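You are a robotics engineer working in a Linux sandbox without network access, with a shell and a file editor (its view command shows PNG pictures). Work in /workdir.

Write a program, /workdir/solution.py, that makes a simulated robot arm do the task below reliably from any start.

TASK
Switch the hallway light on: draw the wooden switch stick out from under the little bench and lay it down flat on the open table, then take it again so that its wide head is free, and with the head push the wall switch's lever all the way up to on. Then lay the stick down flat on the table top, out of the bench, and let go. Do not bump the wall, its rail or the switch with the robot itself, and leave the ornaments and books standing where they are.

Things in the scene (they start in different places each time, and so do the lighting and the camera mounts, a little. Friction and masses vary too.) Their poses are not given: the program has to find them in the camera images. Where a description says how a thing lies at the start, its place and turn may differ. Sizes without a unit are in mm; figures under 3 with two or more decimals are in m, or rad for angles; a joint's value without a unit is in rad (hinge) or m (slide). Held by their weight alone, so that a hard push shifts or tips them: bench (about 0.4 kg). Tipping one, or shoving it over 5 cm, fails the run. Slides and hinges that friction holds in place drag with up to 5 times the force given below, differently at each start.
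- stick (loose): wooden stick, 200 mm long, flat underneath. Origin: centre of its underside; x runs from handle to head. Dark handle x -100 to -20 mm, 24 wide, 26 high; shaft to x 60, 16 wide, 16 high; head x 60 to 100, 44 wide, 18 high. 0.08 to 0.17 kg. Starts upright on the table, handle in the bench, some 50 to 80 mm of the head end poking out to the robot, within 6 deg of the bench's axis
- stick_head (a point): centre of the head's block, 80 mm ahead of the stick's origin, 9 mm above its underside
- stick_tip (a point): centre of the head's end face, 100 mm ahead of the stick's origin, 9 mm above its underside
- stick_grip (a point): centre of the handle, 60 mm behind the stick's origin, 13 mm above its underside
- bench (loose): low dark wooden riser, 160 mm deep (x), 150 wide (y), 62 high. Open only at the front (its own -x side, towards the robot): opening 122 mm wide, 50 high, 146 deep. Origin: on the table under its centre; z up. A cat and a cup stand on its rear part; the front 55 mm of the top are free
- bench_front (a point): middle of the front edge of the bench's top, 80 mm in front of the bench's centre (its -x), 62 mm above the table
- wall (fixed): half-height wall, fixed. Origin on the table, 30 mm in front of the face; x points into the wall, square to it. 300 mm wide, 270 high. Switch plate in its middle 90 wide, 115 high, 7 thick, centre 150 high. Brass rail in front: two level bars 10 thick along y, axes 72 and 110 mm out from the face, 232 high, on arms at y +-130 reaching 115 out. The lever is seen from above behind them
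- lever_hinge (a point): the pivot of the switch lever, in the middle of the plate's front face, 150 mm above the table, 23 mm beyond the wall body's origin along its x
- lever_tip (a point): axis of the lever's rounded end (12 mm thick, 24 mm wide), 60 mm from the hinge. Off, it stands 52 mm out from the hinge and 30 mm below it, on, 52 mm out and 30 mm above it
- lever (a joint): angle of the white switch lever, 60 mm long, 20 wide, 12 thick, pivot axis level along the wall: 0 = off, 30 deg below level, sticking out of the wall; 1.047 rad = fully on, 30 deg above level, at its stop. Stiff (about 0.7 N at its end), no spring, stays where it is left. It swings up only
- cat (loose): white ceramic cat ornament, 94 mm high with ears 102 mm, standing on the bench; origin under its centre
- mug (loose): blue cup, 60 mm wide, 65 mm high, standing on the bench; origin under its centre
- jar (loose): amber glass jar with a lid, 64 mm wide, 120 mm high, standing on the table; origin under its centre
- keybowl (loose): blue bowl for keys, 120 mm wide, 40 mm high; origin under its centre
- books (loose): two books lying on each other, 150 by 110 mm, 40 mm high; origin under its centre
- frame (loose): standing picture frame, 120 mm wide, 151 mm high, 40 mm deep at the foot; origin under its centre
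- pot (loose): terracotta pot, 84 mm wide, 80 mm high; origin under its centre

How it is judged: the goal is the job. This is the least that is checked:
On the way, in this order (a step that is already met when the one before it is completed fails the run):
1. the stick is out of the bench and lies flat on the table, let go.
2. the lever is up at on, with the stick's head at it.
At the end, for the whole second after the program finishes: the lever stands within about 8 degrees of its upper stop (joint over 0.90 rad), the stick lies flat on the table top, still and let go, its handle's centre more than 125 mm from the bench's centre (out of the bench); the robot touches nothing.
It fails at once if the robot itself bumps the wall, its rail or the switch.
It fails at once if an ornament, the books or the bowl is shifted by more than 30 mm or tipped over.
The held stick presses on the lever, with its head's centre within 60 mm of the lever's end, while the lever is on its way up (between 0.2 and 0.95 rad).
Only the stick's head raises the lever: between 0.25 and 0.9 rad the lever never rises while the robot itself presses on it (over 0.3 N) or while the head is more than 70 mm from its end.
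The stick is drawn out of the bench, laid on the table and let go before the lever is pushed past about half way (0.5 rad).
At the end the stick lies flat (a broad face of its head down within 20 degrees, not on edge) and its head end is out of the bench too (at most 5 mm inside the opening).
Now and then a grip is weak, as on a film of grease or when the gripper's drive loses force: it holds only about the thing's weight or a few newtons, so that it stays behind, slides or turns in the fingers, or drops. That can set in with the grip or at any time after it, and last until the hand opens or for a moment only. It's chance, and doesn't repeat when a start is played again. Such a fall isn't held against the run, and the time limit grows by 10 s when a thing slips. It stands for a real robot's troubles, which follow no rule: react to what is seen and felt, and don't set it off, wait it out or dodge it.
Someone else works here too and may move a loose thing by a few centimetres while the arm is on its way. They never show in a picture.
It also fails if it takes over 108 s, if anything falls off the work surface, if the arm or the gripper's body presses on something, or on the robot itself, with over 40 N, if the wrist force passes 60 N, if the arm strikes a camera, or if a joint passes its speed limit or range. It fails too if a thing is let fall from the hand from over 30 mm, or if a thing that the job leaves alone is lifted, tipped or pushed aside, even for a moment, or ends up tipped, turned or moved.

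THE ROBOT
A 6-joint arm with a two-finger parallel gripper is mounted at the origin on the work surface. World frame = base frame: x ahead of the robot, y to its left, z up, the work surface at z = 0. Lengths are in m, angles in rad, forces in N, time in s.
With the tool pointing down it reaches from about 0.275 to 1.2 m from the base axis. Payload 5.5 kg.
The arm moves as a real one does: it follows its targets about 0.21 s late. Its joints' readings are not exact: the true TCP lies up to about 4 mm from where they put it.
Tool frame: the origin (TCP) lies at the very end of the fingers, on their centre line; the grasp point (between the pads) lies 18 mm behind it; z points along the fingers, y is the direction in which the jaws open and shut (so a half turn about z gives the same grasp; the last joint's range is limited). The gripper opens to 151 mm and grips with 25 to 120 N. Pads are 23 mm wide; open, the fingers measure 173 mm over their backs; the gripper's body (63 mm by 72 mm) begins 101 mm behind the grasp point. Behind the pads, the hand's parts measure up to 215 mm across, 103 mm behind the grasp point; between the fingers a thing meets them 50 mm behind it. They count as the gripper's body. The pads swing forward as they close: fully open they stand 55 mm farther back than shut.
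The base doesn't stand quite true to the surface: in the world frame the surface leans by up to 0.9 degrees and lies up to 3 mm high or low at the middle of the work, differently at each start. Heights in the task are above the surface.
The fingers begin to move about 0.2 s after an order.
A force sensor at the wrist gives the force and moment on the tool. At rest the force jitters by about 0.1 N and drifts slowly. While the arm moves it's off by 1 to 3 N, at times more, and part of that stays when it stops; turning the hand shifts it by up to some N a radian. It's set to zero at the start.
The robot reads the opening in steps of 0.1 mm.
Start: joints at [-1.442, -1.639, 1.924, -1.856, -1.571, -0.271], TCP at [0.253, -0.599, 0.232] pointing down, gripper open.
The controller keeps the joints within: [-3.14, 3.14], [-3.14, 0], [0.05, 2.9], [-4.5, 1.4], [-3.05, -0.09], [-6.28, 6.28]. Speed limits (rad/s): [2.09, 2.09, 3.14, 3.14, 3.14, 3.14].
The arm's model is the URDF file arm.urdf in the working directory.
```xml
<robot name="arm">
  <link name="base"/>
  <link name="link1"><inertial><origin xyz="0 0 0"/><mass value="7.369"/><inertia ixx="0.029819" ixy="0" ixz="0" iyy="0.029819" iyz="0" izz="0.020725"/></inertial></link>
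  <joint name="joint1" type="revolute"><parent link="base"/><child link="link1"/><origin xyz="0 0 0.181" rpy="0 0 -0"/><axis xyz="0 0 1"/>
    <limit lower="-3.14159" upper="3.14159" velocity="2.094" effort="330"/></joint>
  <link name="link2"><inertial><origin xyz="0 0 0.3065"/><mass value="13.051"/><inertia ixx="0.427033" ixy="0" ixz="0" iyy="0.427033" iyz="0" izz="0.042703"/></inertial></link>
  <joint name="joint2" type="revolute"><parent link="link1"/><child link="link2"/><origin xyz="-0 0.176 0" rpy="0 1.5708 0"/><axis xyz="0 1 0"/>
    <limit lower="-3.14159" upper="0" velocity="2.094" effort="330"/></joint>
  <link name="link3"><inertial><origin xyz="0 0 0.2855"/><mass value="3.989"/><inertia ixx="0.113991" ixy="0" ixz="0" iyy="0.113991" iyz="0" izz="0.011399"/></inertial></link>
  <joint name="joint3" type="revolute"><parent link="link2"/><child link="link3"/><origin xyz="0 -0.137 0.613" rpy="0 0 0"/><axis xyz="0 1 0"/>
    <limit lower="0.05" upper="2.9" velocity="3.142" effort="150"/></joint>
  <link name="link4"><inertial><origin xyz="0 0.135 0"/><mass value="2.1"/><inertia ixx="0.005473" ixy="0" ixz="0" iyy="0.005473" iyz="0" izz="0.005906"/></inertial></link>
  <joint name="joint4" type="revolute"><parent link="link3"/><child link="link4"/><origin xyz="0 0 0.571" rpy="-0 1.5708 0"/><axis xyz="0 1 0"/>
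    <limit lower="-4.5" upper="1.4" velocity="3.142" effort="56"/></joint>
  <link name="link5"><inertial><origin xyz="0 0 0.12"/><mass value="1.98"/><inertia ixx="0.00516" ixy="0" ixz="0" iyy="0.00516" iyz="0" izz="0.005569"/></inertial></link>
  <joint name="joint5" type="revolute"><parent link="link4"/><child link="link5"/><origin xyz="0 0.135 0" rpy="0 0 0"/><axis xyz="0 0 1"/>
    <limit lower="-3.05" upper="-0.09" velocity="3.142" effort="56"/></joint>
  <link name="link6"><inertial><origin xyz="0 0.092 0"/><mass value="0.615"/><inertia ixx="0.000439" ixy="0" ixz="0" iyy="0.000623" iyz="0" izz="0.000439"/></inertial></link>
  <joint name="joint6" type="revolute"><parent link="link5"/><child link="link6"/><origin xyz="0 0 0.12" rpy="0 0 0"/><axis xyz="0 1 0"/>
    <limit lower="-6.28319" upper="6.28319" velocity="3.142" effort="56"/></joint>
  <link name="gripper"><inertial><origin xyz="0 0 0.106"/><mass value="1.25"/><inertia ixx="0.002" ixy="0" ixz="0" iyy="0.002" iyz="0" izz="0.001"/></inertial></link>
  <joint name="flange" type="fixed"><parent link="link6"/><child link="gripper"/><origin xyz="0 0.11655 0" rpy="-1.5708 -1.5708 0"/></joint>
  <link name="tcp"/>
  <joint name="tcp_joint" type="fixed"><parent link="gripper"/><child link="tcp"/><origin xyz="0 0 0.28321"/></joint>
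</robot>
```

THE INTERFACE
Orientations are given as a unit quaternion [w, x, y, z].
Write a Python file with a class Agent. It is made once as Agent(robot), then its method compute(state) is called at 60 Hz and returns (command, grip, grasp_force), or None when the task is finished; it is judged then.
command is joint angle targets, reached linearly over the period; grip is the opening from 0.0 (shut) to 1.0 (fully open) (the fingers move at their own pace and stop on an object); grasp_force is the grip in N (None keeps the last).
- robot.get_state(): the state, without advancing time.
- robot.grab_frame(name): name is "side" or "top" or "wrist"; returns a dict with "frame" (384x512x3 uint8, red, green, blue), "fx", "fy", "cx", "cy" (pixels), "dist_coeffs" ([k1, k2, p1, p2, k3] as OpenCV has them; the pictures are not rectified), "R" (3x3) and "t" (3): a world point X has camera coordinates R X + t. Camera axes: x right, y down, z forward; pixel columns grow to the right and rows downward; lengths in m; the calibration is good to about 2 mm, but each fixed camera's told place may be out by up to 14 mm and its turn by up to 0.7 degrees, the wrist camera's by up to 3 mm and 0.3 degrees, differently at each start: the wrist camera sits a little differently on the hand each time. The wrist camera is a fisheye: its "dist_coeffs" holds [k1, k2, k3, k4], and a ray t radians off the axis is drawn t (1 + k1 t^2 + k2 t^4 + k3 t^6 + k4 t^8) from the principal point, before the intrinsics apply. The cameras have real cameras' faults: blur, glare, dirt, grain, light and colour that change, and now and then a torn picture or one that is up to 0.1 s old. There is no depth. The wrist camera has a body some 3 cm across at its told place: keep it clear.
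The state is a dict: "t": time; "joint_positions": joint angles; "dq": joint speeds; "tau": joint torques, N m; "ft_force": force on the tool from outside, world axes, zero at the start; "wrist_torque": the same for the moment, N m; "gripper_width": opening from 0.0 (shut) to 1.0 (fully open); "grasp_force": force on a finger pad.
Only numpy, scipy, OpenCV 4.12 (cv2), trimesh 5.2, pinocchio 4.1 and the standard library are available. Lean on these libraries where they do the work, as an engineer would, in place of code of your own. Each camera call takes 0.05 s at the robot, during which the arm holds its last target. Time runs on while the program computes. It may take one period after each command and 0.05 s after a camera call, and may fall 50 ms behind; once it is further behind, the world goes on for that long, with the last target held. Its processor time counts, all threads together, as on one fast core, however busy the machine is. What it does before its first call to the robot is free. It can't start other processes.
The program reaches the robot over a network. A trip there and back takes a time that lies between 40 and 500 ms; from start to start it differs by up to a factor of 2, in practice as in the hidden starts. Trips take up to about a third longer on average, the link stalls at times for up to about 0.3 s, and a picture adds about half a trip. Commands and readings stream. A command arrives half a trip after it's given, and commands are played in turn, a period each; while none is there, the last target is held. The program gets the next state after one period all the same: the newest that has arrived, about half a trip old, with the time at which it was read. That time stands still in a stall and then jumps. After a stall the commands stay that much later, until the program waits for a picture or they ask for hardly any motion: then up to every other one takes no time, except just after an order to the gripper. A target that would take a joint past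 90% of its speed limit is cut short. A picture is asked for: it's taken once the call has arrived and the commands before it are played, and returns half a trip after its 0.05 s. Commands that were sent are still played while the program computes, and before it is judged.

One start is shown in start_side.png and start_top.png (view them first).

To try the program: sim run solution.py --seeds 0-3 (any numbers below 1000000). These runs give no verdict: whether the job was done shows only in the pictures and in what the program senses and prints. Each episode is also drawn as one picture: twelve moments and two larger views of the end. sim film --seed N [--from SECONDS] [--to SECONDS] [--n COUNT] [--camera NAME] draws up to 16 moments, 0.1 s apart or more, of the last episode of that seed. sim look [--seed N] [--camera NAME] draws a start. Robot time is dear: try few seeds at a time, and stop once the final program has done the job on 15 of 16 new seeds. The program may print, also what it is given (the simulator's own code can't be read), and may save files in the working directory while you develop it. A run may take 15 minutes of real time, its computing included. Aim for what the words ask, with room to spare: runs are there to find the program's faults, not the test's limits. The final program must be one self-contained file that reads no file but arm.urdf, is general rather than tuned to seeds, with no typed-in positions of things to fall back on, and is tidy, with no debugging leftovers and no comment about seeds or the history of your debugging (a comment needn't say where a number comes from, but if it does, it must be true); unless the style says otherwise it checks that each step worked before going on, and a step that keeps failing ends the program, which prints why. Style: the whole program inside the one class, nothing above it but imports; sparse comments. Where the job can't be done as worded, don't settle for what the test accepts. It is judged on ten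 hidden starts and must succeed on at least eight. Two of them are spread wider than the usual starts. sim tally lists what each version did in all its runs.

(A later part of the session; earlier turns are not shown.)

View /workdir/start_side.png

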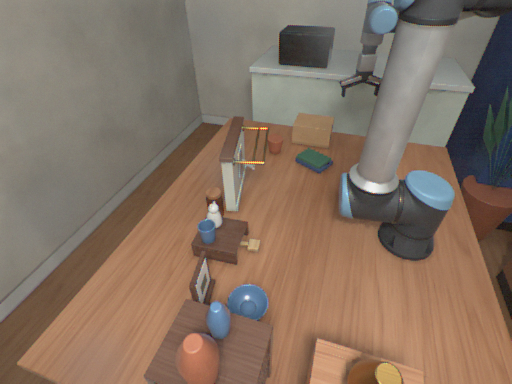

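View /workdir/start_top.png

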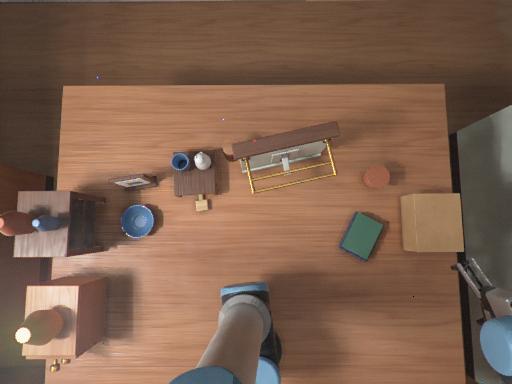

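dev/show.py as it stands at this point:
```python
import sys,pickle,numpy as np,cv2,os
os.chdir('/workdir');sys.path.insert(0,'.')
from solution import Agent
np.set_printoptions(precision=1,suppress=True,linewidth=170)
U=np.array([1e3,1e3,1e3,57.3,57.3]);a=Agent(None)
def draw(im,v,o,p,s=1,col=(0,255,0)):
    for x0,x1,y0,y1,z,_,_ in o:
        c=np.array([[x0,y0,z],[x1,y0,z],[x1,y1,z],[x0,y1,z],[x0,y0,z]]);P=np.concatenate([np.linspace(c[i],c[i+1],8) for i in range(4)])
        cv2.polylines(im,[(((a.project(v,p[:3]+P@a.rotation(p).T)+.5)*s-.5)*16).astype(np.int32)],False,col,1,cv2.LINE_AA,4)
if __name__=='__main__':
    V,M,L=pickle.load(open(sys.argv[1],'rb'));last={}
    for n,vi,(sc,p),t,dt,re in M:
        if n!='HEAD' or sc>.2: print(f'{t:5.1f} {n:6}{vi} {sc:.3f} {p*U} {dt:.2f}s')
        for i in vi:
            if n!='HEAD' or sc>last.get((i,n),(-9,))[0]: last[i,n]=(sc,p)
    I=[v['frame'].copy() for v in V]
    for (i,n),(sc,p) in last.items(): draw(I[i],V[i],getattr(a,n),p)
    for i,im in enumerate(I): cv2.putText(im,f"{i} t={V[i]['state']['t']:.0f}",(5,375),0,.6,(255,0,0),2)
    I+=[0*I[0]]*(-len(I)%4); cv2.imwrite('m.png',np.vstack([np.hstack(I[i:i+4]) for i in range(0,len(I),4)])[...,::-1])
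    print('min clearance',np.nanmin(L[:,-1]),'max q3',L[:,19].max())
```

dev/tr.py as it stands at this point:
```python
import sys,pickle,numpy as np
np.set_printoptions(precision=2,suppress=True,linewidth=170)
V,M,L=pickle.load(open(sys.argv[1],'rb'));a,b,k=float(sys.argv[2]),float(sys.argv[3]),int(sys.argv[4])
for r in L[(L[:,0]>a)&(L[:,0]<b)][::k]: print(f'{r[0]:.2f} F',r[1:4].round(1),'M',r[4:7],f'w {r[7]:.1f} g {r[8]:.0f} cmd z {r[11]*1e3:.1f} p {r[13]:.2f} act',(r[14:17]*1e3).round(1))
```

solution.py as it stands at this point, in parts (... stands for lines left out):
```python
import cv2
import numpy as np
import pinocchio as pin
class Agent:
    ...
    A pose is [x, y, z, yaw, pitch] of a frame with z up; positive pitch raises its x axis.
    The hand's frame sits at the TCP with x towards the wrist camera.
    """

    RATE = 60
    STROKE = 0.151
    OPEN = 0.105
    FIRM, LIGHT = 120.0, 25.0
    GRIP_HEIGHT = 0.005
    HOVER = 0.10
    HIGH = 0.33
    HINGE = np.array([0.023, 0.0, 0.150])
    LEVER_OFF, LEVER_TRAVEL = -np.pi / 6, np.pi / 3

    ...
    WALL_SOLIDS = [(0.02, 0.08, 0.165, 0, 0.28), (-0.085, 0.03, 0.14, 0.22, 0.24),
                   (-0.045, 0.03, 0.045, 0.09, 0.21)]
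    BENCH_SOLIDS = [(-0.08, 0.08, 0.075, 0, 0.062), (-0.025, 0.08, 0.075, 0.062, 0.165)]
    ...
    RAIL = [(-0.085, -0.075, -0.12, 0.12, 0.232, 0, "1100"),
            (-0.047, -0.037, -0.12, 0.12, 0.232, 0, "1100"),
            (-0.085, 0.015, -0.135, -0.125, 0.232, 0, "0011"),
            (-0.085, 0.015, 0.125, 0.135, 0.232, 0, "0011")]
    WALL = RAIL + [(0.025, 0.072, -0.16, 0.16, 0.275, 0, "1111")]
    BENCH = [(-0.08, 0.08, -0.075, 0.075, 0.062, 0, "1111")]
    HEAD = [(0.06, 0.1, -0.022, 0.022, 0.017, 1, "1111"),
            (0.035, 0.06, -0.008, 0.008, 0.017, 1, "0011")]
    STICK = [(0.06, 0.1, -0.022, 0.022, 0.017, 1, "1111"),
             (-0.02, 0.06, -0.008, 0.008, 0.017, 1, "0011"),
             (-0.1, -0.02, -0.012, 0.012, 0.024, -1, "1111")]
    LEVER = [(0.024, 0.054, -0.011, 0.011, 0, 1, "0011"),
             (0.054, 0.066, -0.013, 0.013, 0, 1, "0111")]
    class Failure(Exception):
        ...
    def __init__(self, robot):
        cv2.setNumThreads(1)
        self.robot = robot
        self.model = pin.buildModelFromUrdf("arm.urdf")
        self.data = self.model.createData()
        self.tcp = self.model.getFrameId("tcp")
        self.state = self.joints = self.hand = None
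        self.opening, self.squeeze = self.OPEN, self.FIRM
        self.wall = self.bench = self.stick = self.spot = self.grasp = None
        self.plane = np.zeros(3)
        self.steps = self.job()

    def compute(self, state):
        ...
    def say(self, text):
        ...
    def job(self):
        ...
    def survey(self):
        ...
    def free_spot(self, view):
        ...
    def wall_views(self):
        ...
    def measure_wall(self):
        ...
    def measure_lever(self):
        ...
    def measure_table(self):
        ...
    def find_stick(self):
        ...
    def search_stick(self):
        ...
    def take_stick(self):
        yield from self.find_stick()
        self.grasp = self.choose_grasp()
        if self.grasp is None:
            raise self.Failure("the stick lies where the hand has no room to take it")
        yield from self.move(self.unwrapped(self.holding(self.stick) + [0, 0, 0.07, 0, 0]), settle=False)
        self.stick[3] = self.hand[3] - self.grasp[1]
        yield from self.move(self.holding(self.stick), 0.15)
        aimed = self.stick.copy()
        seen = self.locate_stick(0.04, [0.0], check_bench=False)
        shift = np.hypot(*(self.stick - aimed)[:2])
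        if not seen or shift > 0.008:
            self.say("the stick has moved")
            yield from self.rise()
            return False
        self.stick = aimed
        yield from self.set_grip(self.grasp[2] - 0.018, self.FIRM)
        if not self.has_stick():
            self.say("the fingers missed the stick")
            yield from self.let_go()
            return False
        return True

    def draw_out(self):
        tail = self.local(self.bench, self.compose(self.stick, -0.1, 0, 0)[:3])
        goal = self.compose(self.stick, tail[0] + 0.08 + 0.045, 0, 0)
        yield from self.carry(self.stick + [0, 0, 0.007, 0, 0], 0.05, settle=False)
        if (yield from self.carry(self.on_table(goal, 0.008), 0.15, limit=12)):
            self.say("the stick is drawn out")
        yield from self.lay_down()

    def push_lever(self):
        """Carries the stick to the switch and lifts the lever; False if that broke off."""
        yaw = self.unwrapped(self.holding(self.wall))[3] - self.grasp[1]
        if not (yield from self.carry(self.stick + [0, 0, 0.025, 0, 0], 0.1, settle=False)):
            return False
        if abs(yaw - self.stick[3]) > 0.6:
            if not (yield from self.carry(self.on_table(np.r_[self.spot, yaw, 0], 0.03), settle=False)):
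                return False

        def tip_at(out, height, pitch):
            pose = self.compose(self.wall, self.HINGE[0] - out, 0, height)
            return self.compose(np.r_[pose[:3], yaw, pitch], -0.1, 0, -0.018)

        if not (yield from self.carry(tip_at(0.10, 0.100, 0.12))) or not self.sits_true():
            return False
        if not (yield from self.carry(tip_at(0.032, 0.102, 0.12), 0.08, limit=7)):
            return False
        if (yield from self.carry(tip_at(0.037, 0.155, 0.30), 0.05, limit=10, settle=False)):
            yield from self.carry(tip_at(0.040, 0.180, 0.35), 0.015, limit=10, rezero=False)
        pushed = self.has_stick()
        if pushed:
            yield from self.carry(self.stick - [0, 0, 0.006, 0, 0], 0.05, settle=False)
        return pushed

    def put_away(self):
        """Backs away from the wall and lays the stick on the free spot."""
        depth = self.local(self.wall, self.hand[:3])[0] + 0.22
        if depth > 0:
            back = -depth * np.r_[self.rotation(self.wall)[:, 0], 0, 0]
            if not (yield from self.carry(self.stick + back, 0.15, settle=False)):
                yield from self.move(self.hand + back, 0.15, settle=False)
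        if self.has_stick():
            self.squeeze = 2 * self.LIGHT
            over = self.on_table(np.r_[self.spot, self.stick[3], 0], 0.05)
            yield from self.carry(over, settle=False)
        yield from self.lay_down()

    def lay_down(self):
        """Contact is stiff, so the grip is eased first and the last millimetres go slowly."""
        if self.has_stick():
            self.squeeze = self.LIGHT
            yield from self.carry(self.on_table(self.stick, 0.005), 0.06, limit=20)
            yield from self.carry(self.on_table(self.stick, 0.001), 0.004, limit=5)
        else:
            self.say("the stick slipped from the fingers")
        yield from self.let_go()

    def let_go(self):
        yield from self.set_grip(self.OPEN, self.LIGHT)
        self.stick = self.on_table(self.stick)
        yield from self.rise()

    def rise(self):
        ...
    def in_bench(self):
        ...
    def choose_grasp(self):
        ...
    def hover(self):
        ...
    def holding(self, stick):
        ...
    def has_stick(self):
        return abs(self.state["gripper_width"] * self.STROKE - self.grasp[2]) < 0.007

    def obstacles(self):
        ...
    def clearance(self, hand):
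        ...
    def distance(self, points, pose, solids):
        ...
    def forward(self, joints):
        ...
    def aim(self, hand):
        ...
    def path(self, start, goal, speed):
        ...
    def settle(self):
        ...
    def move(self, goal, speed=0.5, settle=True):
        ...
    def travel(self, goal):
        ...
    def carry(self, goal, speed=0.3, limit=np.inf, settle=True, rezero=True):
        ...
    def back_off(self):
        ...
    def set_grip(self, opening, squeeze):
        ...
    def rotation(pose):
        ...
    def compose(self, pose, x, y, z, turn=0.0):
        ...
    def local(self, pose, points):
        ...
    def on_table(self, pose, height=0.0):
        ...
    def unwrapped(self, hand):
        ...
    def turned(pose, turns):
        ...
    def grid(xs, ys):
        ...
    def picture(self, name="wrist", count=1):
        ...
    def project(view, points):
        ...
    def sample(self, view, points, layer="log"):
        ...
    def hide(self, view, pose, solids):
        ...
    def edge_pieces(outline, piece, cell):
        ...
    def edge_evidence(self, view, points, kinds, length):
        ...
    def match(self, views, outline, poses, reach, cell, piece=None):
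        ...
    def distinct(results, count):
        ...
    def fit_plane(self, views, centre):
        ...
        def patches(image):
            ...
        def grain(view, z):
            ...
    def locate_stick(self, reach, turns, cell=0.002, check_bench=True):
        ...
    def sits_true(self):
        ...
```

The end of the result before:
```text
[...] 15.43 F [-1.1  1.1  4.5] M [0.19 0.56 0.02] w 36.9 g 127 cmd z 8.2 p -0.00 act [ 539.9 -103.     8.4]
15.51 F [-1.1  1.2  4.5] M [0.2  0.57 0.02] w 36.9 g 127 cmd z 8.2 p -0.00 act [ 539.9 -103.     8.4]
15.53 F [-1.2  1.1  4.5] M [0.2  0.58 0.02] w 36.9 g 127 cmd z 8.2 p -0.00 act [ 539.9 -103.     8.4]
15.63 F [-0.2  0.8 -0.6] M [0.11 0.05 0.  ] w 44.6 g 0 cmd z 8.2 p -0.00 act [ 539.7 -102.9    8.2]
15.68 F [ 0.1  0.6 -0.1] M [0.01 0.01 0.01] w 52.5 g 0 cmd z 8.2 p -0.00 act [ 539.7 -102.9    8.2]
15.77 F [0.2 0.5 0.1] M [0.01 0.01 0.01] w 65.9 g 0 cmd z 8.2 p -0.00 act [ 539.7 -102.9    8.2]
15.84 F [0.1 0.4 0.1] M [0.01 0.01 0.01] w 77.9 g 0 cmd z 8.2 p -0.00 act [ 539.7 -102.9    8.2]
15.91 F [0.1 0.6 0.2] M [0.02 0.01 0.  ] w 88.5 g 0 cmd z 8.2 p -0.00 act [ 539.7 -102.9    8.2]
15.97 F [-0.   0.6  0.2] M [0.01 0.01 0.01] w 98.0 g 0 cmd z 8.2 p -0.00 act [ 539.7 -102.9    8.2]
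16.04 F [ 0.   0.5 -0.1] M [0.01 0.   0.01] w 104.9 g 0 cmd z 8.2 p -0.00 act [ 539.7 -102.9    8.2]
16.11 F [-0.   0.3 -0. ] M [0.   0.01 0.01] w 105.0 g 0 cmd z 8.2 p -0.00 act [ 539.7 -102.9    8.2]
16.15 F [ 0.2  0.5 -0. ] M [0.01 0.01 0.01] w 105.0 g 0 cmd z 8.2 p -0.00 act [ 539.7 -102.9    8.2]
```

```bash
cd /workdir; python3 - <<'E'
s=open('solution.py').read()
def R(a,b):
    global s
    assert s.count(a)==1,a
    s=s.replace(a,b)
R("FIRM, LIGHT = 120.0, 25.0","FIRM, LIGHT = 120.0, 35.0")
R("self.OPEN, self.FIRM\n","self.OPEN, self.LIGHT\n")
R("self.grasp[2] - 0.018, self.FIRM)","self.grasp[2] - 0.018, self.LIGHT)")
R("""        return abs(self.state["gripper_width"] * self.STROKE - self.grasp[2]) < 0.007""",
"""        """+'"""'+"The fingers give under load, so the opening reads less than the stick's width."+'"""'+"""
        return -0.012 < self.state["gripper_width"] * self.STROKE - self.grasp[2] < 0.006""")
R("""0.1, settle=False)):
            return False
        if abs(yaw""","""0.1, settle=False)):
            return False
        self.squeeze = self.FIRM
        if abs(yaw""")
R("            self.squeeze = 2 * self.LIGHT\n","")
R("            self.squeeze = self.LIGHT\n","")
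R("Contact is stiff, so the grip is eased first and the last","Contact is stiff, so the last")
R("self.stick, 0.005), 0.06","self.stick, 0.006), 0.06")
R("self.on_table(self.stick, 0.001), 0.004","self.on_table(self.stick, 0.0015), 0.004")
R("[0, 0, 0.007, 0, 0], 0.05, settle=False)","[0, 0, 0.008, 0, 0], 0.05)")
open('solution.py','w').write(s)
E
sim run dev/dbg.py --seeds 1 | tee o.txt; python3 dev/show.py $(grep -o '/workdir/data/r_.*pkl' o.txt)
```

View /workdir/m.png

```text
seed 1: ran (54.6 s, 0.47 s of it while the program computed)
  peaks (forces smoothed over 0.04 s; joint_speed as a share of its limit): {'wrist_N': 20.22, 'joint_speed': 0.66}
  printed:
    /workdir/data/r_65419672.pkl
    [  9.7 s] plane 0.90 slopes [-15.   3.] z 2.8
    [ 17.2 s] the stick is drawn out
    [ 39.3 s] contact [-2.4 -0.9 -9.8] stick [528.5 201.3 132.8  10.8  19.9] above 130.0
    [ 46.3 s] contact [-2.1  0.4  6.1] stick [390.   60.    6.2  10.8   0. ] above 1.8
    [ 52.8 s] the lever is seen at 0.95 rad
    [ 52.8 s] the light is on and the stick lies on the table
seed 1 drawn, picture: /workdir/pics/film_27_1.png
1 run
  0.0 WALL  [0] 0.213 [622.2 226.4   0.    9.    0. ] 0.20s
  0.0 BENCH [0] 0.216 [ 664.3 -108.9    0.    -3.     0. ] 0.08s
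  0.0 HEAD  [0] 0.364 [610.1 -99.5   0.  174.    0. ] 0.00s
  5.9 RAIL  [1, 2] 0.233 [631.6 220.    0.   10.5   0. ] 0.02s
  5.9 RAIL  [1, 2] 0.160 [631.4 221.    3.   10.5   0. ] 0.03s
  5.9 RAIL  [1, 2] 0.160 [631.4 221.    3.   11.    0. ] 0.02s
  5.9 RAIL  [1, 2] 0.163 [631.4 221.    5.   11.    0. ] 0.03s
  5.9 RAIL  [1, 2] 0.166 [631.4 221.    5.   10.8   0. ] 0.02s
 10.9 BENCH [5] 0.122 [ 681.7 -121.8   -0.2   -3.     0. ] 0.01s
 10.9 STICK [5] 0.178 [ 622.9 -110.9    0.7  174.     0. ] 0.02s
 10.9 STICK [5] 0.164 [ 623.1 -109.5    1.7 -185.     0. ] 0.02s
 12.8 STICK [6] 0.160 [ 623.1 -109.5    0.4 -185.     0. ] 0.00s
 12.8 STICK [6] 0.154 [ 623.  -110.5    1.7 -185.     0. ] 0.02s
 24.3 STICK [7] 0.186 [ 458.6 -103.3    3.  -189.     0. ] 0.02s
 24.3 STICK [7] 0.157 [ 457.8 -102.4    4.2 -187.     0. ] 0.02s
 26.3 STICK [8] 0.121 [ 457.8 -102.4    2.9 -187.     0. ] 0.00s
 26.3 STICK [8] 0.103 [ 457.8 -102.4    4.2 -187.     0. ] 0.02s
 34.1 STICK [9] 0.217 [459.6 191.2  69.8  10.8   0.9] 0.07s
 49.1 STICK [10] 0.308 [387.2  63.6   4.4  10.8   0. ] 0.02s
 49.1 STICK [10] 0.264 [388.   64.7   3.4  10.8   0. ] 0.02s
 52.8 LEVER [11, 12] 0.328 [654.7 226.5 154.6 190.9  24.4] 0.03s
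min clearance 0.03562546763388172 max q3 2.6508188526594236
```

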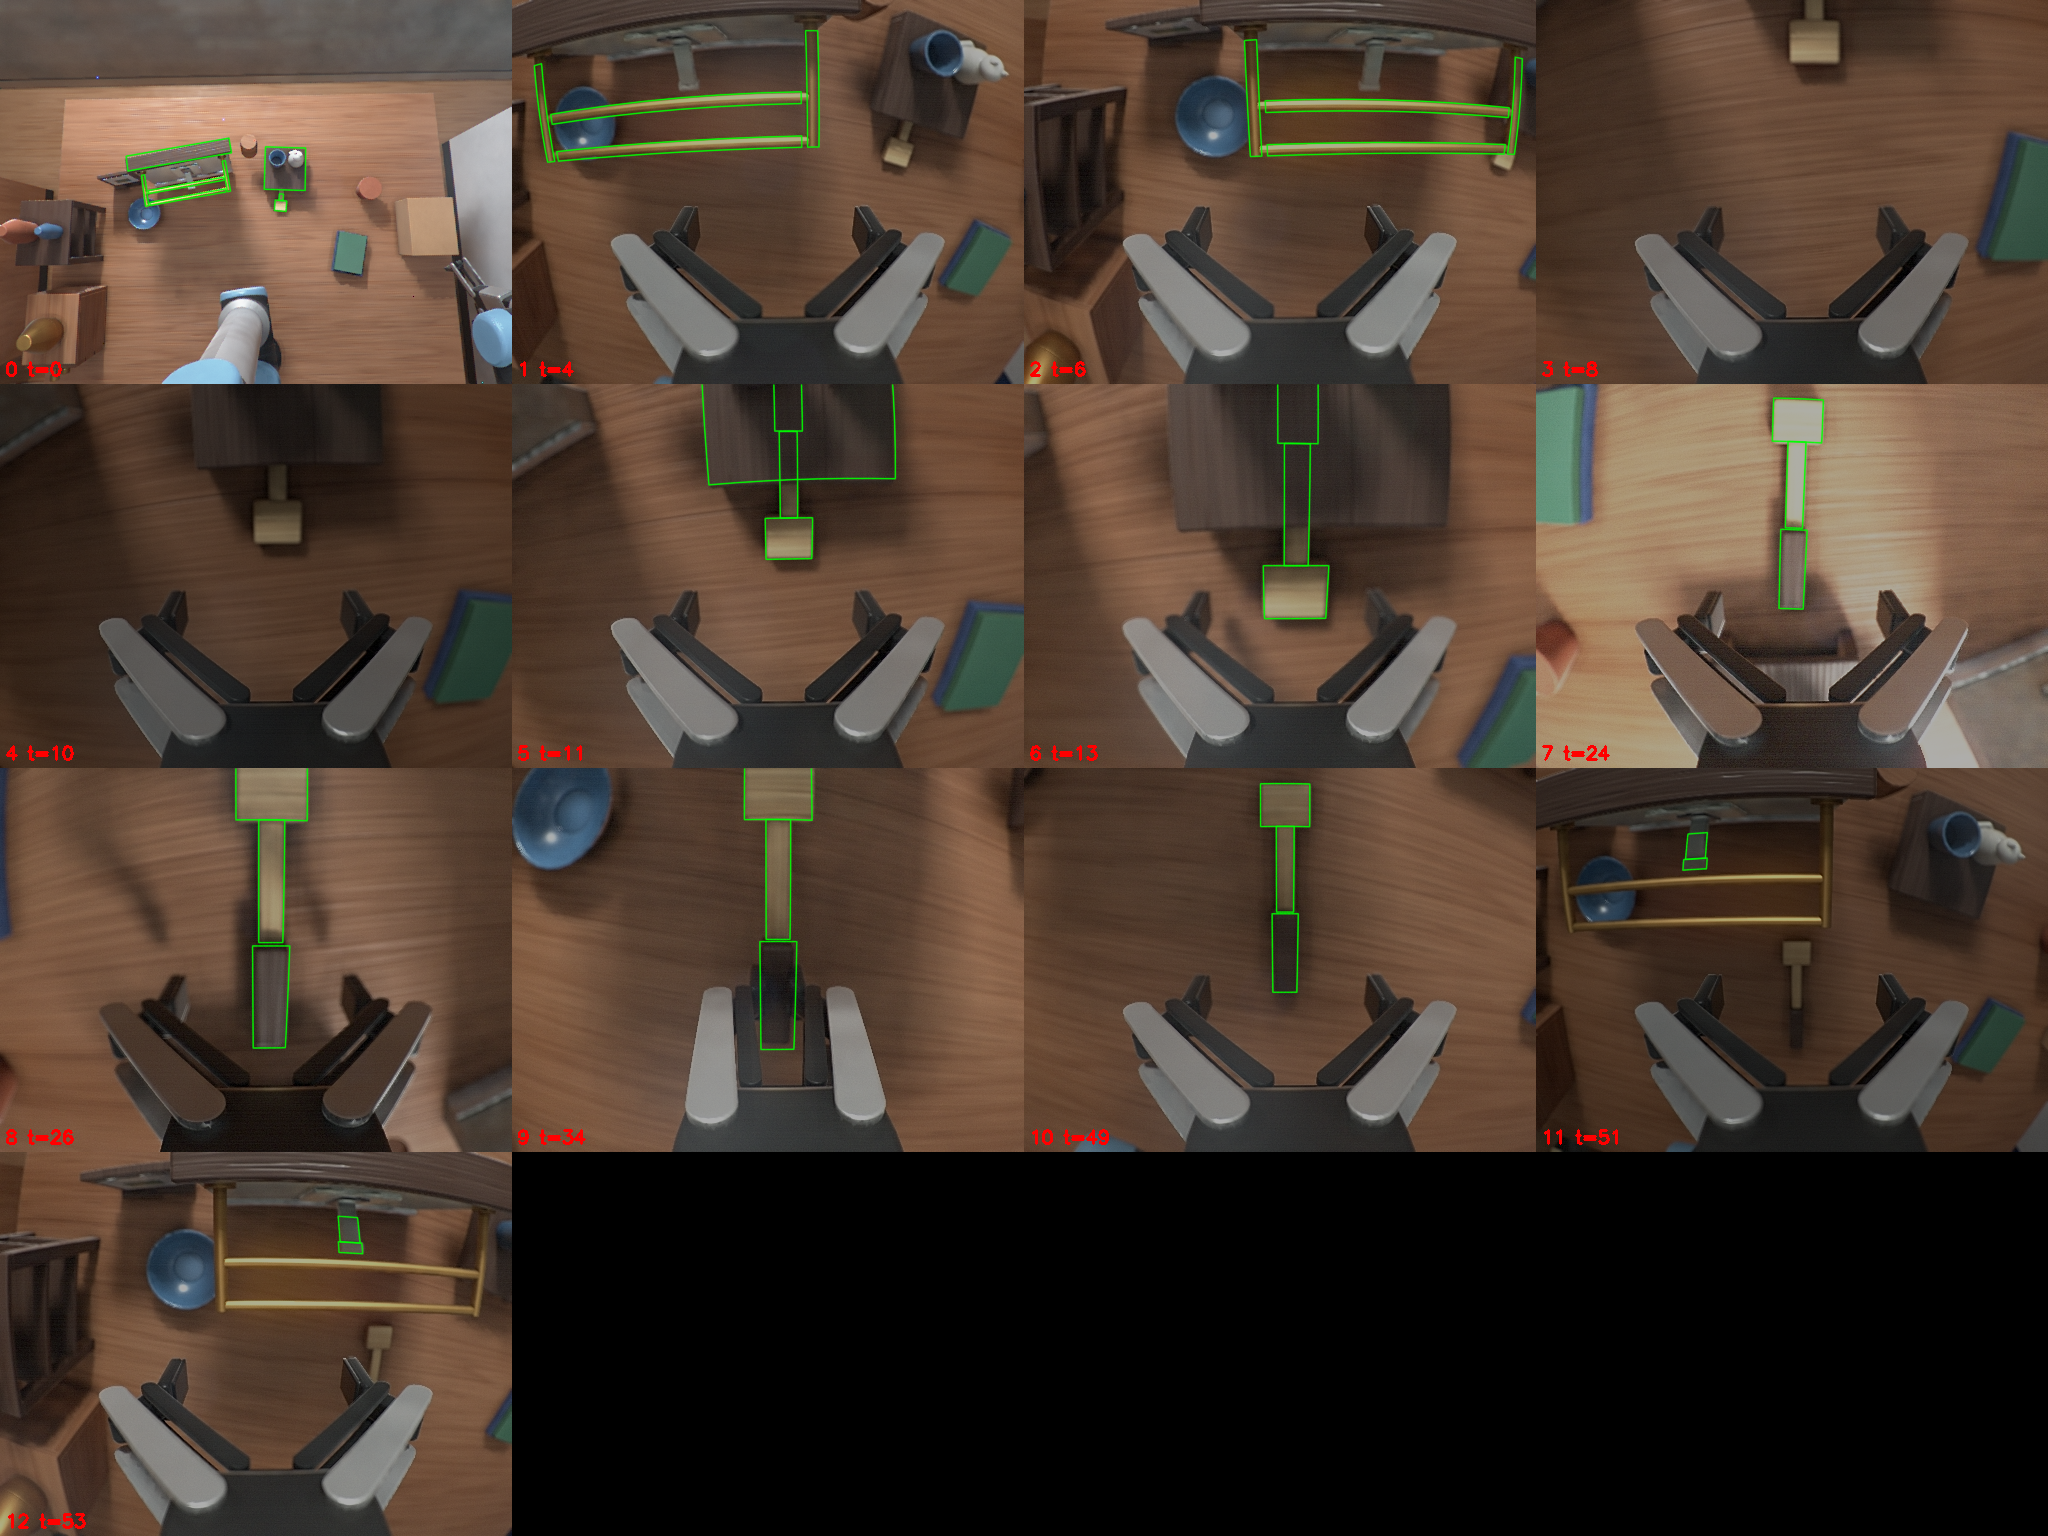

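```bash
cd /workdir; python3 dev/tr.py data/r_65419672.pkl 13.6 19.6 12;echo; python3 dev/tr.py data/r_65419672.pkl 27 30 12; echo; python3 dev/tr.py data/r_65419672.pkl 36 40.8 6; echo; python3 dev/tr.py data/r_65419672.pkl 44.5 47.6 8; sim film --seed 1 --from 35 --to 42 --n 8 --camera side
```

View /workdir/pics/film_27_1.png

```text
13.61 F [ 0.4  0.7 -0.1] M [-0.   -0.02  0.01] w 97.3 g 0 cmd z 6.7 p 0.00 act [ 538.4 -102.1    6.7]
13.79 F [ 0.3  0.8 -0.1] M [-0.   -0.01  0.01] w 68.0 g 0 cmd z 6.7 p 0.00 act [ 538.4 -102.1    6.7]
14.00 F [-0.9  1.   8. ] M [0.01 0.44 0.04] w 42.3 g 35 cmd z 6.7 p 0.00 act [ 538.9 -102.5    7.1]
14.20 F [-0.8  1.1  8. ] M [0.04 0.41 0.03] w 42.3 g 35 cmd z 8.7 p -0.00 act [ 538.9 -102.4    7.1]
14.40 F [-0.6  1.   7.3] M [-0.01  0.3   0.04] w 42.3 g 35 cmd z 14.7 p -0.00 act [ 538.9 -102.5    7.1]
14.60 F [ 0.8  1.3 -1.6] M [0.02 0.08 0.02] w 42.3 g 36 cmd z 14.7 p -0.00 act [ 538.2 -102.1    9.7]
14.80 F [ 0.5  0.6 -1.2] M [0.02 0.12 0.01] w 42.3 g 36 cmd z 14.7 p -0.00 act [ 538.3 -102.1   13.6]
15.00 F [ 0.3  0.7 -1.2] M [0.02 0.12 0.01] w 42.3 g 36 cmd z 14.7 p -0.00 act [ 538.3 -102.1   14.4]
15.15 F [ 0.2  0.6 -1.4] M [0.02 0.12 0.01] w 42.3 g 36 cmd z 14.8 p -0.00 act [ 538.2 -102.1   14.5]
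15.39 F [ 1.1  0.4 -1. ] M [0.01 0.05 0.02] w 42.3 g 36 cmd z 14.9 p -0.00 act [ 536.6 -101.9   14.6]
15.53 F [ 0.5  1.1 -1.4] M [0.02 0.04 0.01] w 42.3 g 36 cmd z 15.1 p -0.00 act [ 531.3 -101.5   14.6]
15.80 F [ 0.8  0.6 -2.5] M [0.02 0.06 0.01] w 42.3 g 36 cmd z 15.4 p -0.00 act [509.4 -99.7  14.9]
16.00 F [ 1.4 -0.8 -0.7] M [0.01 0.08 0.01] w 42.3 g 36 cmd z 15.6 p -0.00 act [485.2 -97.6  15.2]
16.18 F [-1.2  2.4 -0.8] M [0.02 0.12 0.01] w 42.3 g 36 cmd z 15.8 p -0.00 act [460.4 -95.5  15.5]
16.40 F [-0.   1.5 -0.9] M [0.02 0.16 0.01] w 42.3 g 36 cmd z 15.9 p -0.00 act [428.  -92.7  15.8]
16.60 F [-0.2  0.8 -1.8] M [0.03 0.19 0.02] w 42.3 g 36 cmd z 16.0 p -0.00 act [402.9 -90.4  15.9]
16.80 F [-0.1  0.8 -1.3] M [0.03 0.21 0.01] w 42.3 g 36 cmd z 16.0 p -0.00 act [384.7 -88.8  16. ]
17.00 F [-0.2  0.6 -0.9] M [0.02 0.18 0.01] w 42.3 g 36 cmd z 16.0 p -0.00 act [375.6 -87.8  15.9]
17.18 F [ 0.4  1.1 -1.3] M [0.03 0.14 0.01] w 42.3 g 36 cmd z 16.0 p -0.00 act [373.7 -87.7  15.9]
17.39 F [ 0.4  0.7 -1.4] M [0.01 0.12 0.02] w 42.3 g 36 cmd z 14.5 p -0.00 act [373.2 -87.6  15.9]
17.60 F [ 0.3  0.9 -1.1] M [0.02 0.12 0.01] w 42.3 g 36 cmd z 14.0 p -0.00 act [373.1 -87.6  15.7]
17.78 F [ 0.4  1.2 -1.3] M [0.02 0.12 0.02] w 42.3 g 36 cmd z 14.0 p -0.00 act [373.1 -87.6  14.6]
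17.98 F [ 0.3  1.  -1.2] M [0.03 0.12 0.02] w 42.3 g 36 cmd z 13.9 p -0.00 act [373.1 -87.6  14. ]
18.20 F [ 0.3  1.  -1.1] M [0.02 0.12 0.01] w 42.3 g 36 cmd z 13.7 p -0.00 act [373.1 -87.6  13.9]
18.40 F [ 0.4  0.9 -1.1] M [0.02 0.12 0.01] w 42.3 g 36 cmd z 13.1 p -0.00 act [373.1 -87.6  13.8]
18.59 F [ 0.1  1.  -1.2] M [0.02 0.12 0.02] w 42.3 g 36 cmd z 12.4 p -0.00 act [373.1 -87.6  13.5]
18.79 F [ 0.2  0.8 -1.2] M [0.01 0.12 0.01] w 42.3 g 36 cmd z 11.6 p -0.00 act [373.1 -87.6  13. ]
19.00 F [ 0.3  0.6 -1.3] M [0.02 0.12 0.01] w 42.3 g 36 cmd z 10.9 p -0.00 act [373.1 -87.6  12.3]
19.18 F [ 0.1  0.2 -1. ] M [0.01 0.1  0.  ] w 42.3 g 36 cmd z 10.2 p -0.00 act [373.1 -87.6  11.7]
19.39 F [ 0.7  0.2 -1.1] M [0.01 0.1  0.01] w 42.3 g 36 cmd z 9.7 p -0.00 act [373.1 -87.6  10.9]

27.01 F [-0.7  0.5 -0.1] M [ 0.01  0.   -0.  ] w 105.0 g 0 cmd z 9.2 p 0.00 act [ 507.4 -108.5    9.2]
27.22 F [-0.6  0.4 -0.3] M [-0. -0. -0.] w 74.6 g 0 cmd z 9.2 p 0.00 act [ 507.4 -108.5    9.2]
27.41 F [-0.7  0.5 -0.1] M [ 0.01 -0.01 -0.01] w 44.0 g 0 cmd z 9.2 p 0.00 act [ 507.4 -108.5    9.2]
27.62 F [-0.   0.4  5.1] M [-0.01 -0.18  0.03] w 22.1 g 36 cmd z 9.2 p 0.00 act [ 507.9 -108.8    9.6]
27.80 F [-0.2  0.4  4.9] M [ 0.01 -0.16  0.04] w 22.1 g 36 cmd z 11.0 p 0.00 act [ 507.9 -108.8    9.6]
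28.01 F [0.4 0.2 4. ] M [-0.07 -0.35  0.04] w 22.1 g 36 cmd z 28.9 p 0.00 act [ 507.9 -108.8    9.6]
28.21 F [-0.8  1.2 -2.1] M [ 0.   -0.06 -0.01] w 22.1 g 35 cmd z 34.2 p 0.00 act [ 507.2 -108.3   14.1]
28.41 F [-0.7 -0.2 -1.2] M [-0.01 -0.06 -0.  ] w 15.3 g 131 cmd z 34.2 p 0.00 act [ 507.5 -108.5   27.7]
28.57 F [-0.9  0.1 -1.3] M [-0.02 -0.06 -0.01] w 15.3 g 131 cmd z 34.3 p 0.00 act [ 507.4 -108.2   32.5]
28.81 F [ 0.1  0.8 -1.1] M [-0.03 -0.05 -0.01] w 15.3 g 131 cmd z 34.4 p 0.00 act [ 506.9 -105.4   34. ]
29.01 F [ 0.4  0.9 -0.9] M [-0.03 -0.07 -0.01] w 15.3 g 131 cmd z 34.6 p 0.00 act [505.9 -99.8  34.2]
29.21 F [-1.6  1.  -2.6] M [-0.01 -0.07 -0.01] w 15.3 g 131 cmd z 34.9 p 0.00 act [504.1 -91.2  34.3]
29.41 F [ 0.2  1.7 -1.2] M [-0.01 -0.08 -0.01] w 15.3 g 131 cmd z 35.1 p 0.00 act [501.  -79.7  34.5]
29.61 F [ 1.2 -0.1 -1.6] M [ 0.   -0.06 -0.  ] w 15.3 g 131 cmd z 35.4 p 0.00 act [496.3 -65.7  34.8]
29.81 F [-0.9  0.4 -2.1] M [ 0.02 -0.07 -0.01] w 15.3 g 131 cmd z 35.8 p 0.00 act [489.5 -49.8  35. ]

36.01 F [-0.3  0.6 -1.3] M [-0.07  0.45  0.02] w 15.3 g 131 cmd z 76.1 p 0.12 act [472.6 190.6  75.9]
36.11 F [ 0.1  0.4 -1.5] M [-0.07  0.46  0.01] w 15.3 g 131 cmd z 76.1 p 0.12 act [475.4 191.1  76. ]
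36.22 F [ 0.   1.  -1.6] M [-0.07  0.49  0.02] w 15.3 g 131 cmd z 76.1 p 0.12 act [476.8 191.4  76. ]
36.31 F [ 0.1  0.9 -1.4] M [-0.09  0.5   0.01] w 15.3 g 131 cmd z 76.2 p 0.12 act [477.3 191.5  76. ]
36.41 F [ 0.1  0.7 -1.1] M [-0.09  0.5   0.02] w 15.3 g 131 cmd z 77.1 p 0.13 act [477.5 191.6  76. ]
36.49 F [ 0.   0.8 -1.2] M [-0.08  0.51  0.01] w 15.3 g 131 cmd z 78.9 p 0.14 act [477.6 191.6  76. ]
36.59 F [-0.1  0.7 -1.4] M [-0.08  0.51  0.02] w 15.3 g 131 cmd z 81.5 p 0.16 act [477.6 191.6  76. ]
36.70 F [ 0.2  0.4 -0.8] M [-0.08  0.49  0.02] w 15.3 g 131 cmd z 84.8 p 0.18 act [477.7 191.6  76.4]
36.80 F [-0.2  0.7 -2.4] M [-0.08  0.51  0.02] w 15.3 g 131 cmd z 88.4 p 0.20 act [477.8 191.6  77.3]
36.88 F [-0.3 -0.  -1.5] M [-0.1   0.55  0.01] w 15.3 g 131 cmd z 92.2 p 0.23 act [477.9 191.6  78.7]
37.01 F [ 0.2  0.4 -0.4] M [-0.11  0.62  0.01] w 15.3 g 131 cmd z 95.7 p 0.25 act [478.2 191.7  81.7]
37.11 F [-0.2  1.2 -4.8] M [-0.24  1.41  0.01] w 15.3 g 131 cmd z 98.8 p 0.27 act [478.2 191.7  84.5]
37.20 F [ 0.2  1.3 -4.2] M [-0.24  1.39  0.01] w 15.3 g 131 cmd z 101.2 p 0.29 act [478.4 191.8  87.4]
37.31 F [ 0.2  1.4 -4. ] M [-0.26  1.44  0.03] w 15.3 g 131 cmd z 102.7 p 0.30 act [478.8 191.9  91.3]
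37.41 F [-0.4  2.  -4.5] M [-0.38  2.14  0.01] w 15.3 g 130 cmd z 103.3 p 0.30 act [479.  191.9  94.5]
37.50 F [-0.6  1.3 -5. ] M [-0.44  2.4   0.  ] w 15.3 g 130 cmd z 103.3 p 0.30 act [479.1 192.   97. ]
37.61 F [-0.6  1.3 -4.5] M [-0.42  2.23  0.  ] w 15.3 g 130 cmd z 103.6 p 0.30 act [479.4 192.1  99.5]
37.71 F [ 0.2  1.2 -4.7] M [-0.33  1.89  0.03] w 15.3 g 130 cmd z 104.1 p 0.30 act [479.7 192.1 101.1]
37.81 F [ 0.3  1.  -4.4] M [-0.34  1.91  0.02] w 15.3 g 130 cmd z 104.8 p 0.30 act [479.9 192.1 102. ]
37.86 F [ 0.3  0.8 -4.6] M [-0.35  1.95  0.03] w 15.3 g 130 cmd z 105.6 p 0.31 act [479.9 192.1 102.3]
38.01 F [ 0.   0.9 -4.9] M [-0.35  2.01  0.02] w 15.3 g 130 cmd z 106.5 p 0.31 act [480.  192.1 102.8]
38.09 F [-0.1  1.  -4.7] M [-0.35  1.99  0.02] w 15.3 g 130 cmd z 107.6 p 0.31 act [480.  192.1 103.3]
38.20 F [ 0.5  1.1 -4.9] M [-0.37  2.04  0.02] w 15.3 g 130 cmd z 108.8 p 0.32 act [480.  192.1 103.9]
38.29 F [ 0.7  0.4 -4.8] M [-0.38  2.07  0.02] w 15.3 g 130 cmd z 110.0 p 0.32 act [480.  192.1 104.5]
38.41 F [ 0.2  0.8 -4.5] M [-0.37  2.11  0.01] w 15.3 g 130 cmd z 111.3 p 0.32 act [480.  192.1 105.6]
38.51 F [ 0.1  0.6 -4.6] M [-0.38  2.14  0.02] w 15.3 g 130 cmd z 112.6 p 0.33 act [480.  192.1 106.6]
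38.61 F [-0.1  0.7 -4.7] M [-0.39  2.17  0.02] w 15.3 g 130 cmd z 113.9 p 0.33 act [480.  192.1 107.8]
38.71 F [-0.6  0.9 -3.9] M [-0.39  2.21  0.02] w 15.3 g 130 cmd z 115.2 p 0.33 act [480.  192.1 108.9]
38.81 F [-0.2  0.7 -3.4] M [-0.43  2.44  0.03] w 15.3 g 130 cmd z 116.4 p 0.34 act [480.  192.1 110.1]
38.91 F [-1.1  0.6 -6.4] M [-0.53  2.92  0.01] w 15.3 g 130 cmd z 117.6 p 0.34 act [479.7 192.1 111.1]
38.92 F [-1.1  0.6 -6.6] M [-0.55  2.94  0.  ] w 15.3 g 130 cmd z 118.6 p 0.34 act [479.7 192.1 111.2]
38.92 F [-1.1  0.6 -6.6] M [-0.55  2.94  0.  ] w 15.3 g 130 cmd z 119.5 p 0.34 act [479.7 192.1 111.2]
39.21 F [ -2.4   0.7 -10.5] M [-0.87  4.5  -0.03] w 15.3 g 130 cmd z 120.2 p 0.35 act [478.9 192.1 113.8]
39.31 F [ -2.4   0.4 -11. ] M [-0.89  4.62 -0.04] w 15.3 g 130 cmd z 115.7 p 0.35 act [478.8 192.1 114.2]
39.41 F [ -2.2   0.4 -11.8] M [-0.92  4.76 -0.04] w 15.3 g 129 cmd z 114.1 p 0.35 act [478.8 192.1 114.6]
39.48 F [ -2.5   0.6 -12.2] M [-0.96  4.97 -0.05] w 15.3 g 129 cmd z 114.1 p 0.35 act [478.7 192.1 115. ]
39.62 F [ -2.7  -0.2 -13.4] M [-1.09  5.57 -0.06] w 15.3 g 129 cmd z 114.1 p 0.35 act [478.5 192.  115.9]
39.70 F [ -4.4  -1.9 -12.5] M [-1.84  5.8  -0.65] w 15.3 g 130 cmd z 114.1 p 0.35 act [478.4 192.  116.5]
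39.80 F [ -4.4  -1.3 -11.8] M [-1.66  5.8  -0.51] w 15.3 g 129 cmd z 114.1 p 0.35 act [478.2 191.9 116.5]
39.85 F [ -3.   -1.1 -11. ] M [-1.36  4.75 -0.41] w 15.3 g 129 cmd z 114.1 p 0.35 act [478.1 191.9 115.8]
40.00 F [-1.7 -0.2 -8.5] M [-0.82  3.66 -0.13] w 15.3 g 130 cmd z 114.1 p 0.35 act [477.7 192.  113.6]
40.08 F [-1.4 -0.2 -7.6] M [-0.77  3.4  -0.13] w 15.3 g 130 cmd z 114.1 p 0.35 act [477.7 192.  113.2]
40.21 F [-1.6  0.2 -6.9] M [-0.74  3.4  -0.1 ] w 15.3 g 130 cmd z 114.1 p 0.35 act [477.7 192.  113. ]
40.30 F [-1.2  0.1 -6.9] M [-0.73  3.27 -0.11] w 15.3 g 130 cmd z 114.1 p 0.35 act [477.7 192.  112.9]
40.41 F [-1.3  0.1 -6.7] M [-0.72  3.24 -0.11] w 15.3 g 130 cmd z 114.1 p 0.35 act [477.7 192.  112.8]
40.52 F [-1.3  0.2 -6.8] M [-0.72  3.24 -0.11] w 15.3 g 130 cmd z 114.1 p 0.35 act [477.7 192.  112.8]
40.60 F [-1.2  0.2 -6.7] M [-0.71  3.24 -0.11] w 15.3 g 130 cmd z 114.1 p 0.35 act [477.7 192.  112.8]
40.70 F [-1.3  0.2 -6.7] M [-0.73  3.23 -0.1 ] w 15.3 g 130 cmd z 114.1 p 0.35 act [477.7 192.  112.8]
40.76 F [-1.2  0.2 -6.8] M [-0.72  3.23 -0.11] w 15.3 g 130 cmd z 114.1 p 0.35 act [477.7 192.  112.8]

44.51 F [ 0.6  1.4 -1.4] M [0.   0.08 0.01] w 15.3 g 131 cmd z 15.4 p 0.00 act [340.7  50.6  18.9]
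44.64 F [ 0.5  0.9 -1.8] M [-0.01  0.08  0.01] w 15.3 g 131 cmd z 15.4 p 0.00 act [340.7  50.7  16.5]
44.77 F [ 0.4  0.7 -1.9] M [-0.01  0.08  0.01] w 15.3 g 131 cmd z 15.4 p 0.00 act [340.7  50.7  15.7]
44.91 F [ 0.4  0.6 -1.5] M [-0.01  0.07  0.  ] w 15.3 g 131 cmd z 15.4 p 0.00 act [340.7  50.6  15.4]
45.04 F [ 0.4  0.6 -1.6] M [-0.01  0.08  0.01] w 15.3 g 131 cmd z 15.2 p 0.00 act [340.7  50.6  15.4]
45.17 F [ 0.2  0.6 -1.3] M [-0.01  0.07  0.01] w 15.3 g 131 cmd z 14.9 p 0.00 act [340.8  50.6  15.3]
45.31 F [ 0.4  0.5 -1.5] M [-0.01  0.06  0.01] w 15.3 g 131 cmd z 14.6 p 0.00 act [340.8  50.6  15.2]
45.44 F [ 0.3  0.6 -1.3] M [-0.01  0.08  0.01] w 15.3 g 131 cmd z 14.1 p 0.00 act [340.8  50.6  15.1]
45.58 F [ 0.4  0.4 -1.4] M [-0.    0.07  0.01] w 15.3 g 131 cmd z 13.6 p 0.00 act [340.8  50.6  14.8]
45.69 F [ 0.3  0.5 -1.5] M [-0.    0.07  0.01] w 15.3 g 131 cmd z 13.1 p 0.00 act [340.8  50.6  14.5]
45.83 F [ 0.3  0.4 -1.4] M [0.   0.08 0.  ] w 15.3 g 131 cmd z 12.5 p 0.00 act [340.8  50.7  14. ]
45.97 F [ 0.3  0.6 -1.3] M [-0.    0.08  0.01] w 15.3 g 131 cmd z 12.1 p 0.00 act [340.8  50.6  13.6]
46.10 F [ 0.2  1.  -1.6] M [-0.01  0.08  0.01] w 15.3 g 131 cmd z 11.6 p 0.00 act [340.7  50.6  13.1]
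46.18 F [-0.1  0.6 -1.6] M [-0.01  0.08  0.01] w 15.3 g 131 cmd z 11.3 p 0.00 act [340.8  50.6  12.8]
46.37 F [-3.1  1.4 10.2] M [0.43 1.37 0.07] w 15.3 g 133 cmd z 12.5 p 0.00 act [341.1  50.5  12.5]
46.48 F [-4.6  2.  15.7] M [0.58 1.91 0.08] w 15.3 g 133 cmd z 12.5 p 0.00 act [341.4  50.4  12.4]
46.62 F [-5.7  1.7 20.1] M [0.71 2.4  0.1 ] w 15.3 g 134 cmd z 12.5 p 0.00 act [341.7  50.2  12.4]
46.76 F [ 1.6 -0.   3.2] M [-0.1  -0.41  0.  ] w 15.3 g 131 cmd z 12.5 p 0.00 act [341.5  50.4  12.5]
46.90 F [0.9 0.6 0.9] M [-0.06 -0.16  0.  ] w 15.3 g 131 cmd z 12.5 p 0.00 act [341.1  50.5  12.5]
47.03 F [0.7 0.6 0.6] M [-0.05 -0.09  0.01] w 15.3 g 131 cmd z 12.5 p 0.00 act [340.9  50.6  12.5]
47.18 F [0.7 0.4 0.3] M [-0.04 -0.07  0.01] w 15.3 g 131 cmd z 12.5 p 0.00 act [340.9  50.6  12.6]
47.31 F [ 0.2  0.7 -0.8] M [0.01 0.07 0.01] w 23.1 g 20 cmd z 12.5 p 0.00 act [340.7  50.6  12.5]
47.43 F [0.2 0.5 0.3] M [ 0.01 -0.    0.01] w 43.0 g 0 cmd z 12.5 p 0.00 act [340.8  50.6  12.5]
47.58 F [0.2 0.6 0.3] M [0.02 0.   0.01] w 65.6 g 0 cmd z 12.5 p 0.00 act [340.8  50.6  12.5]
picture: /workdir/pics/part_0_1.png
```

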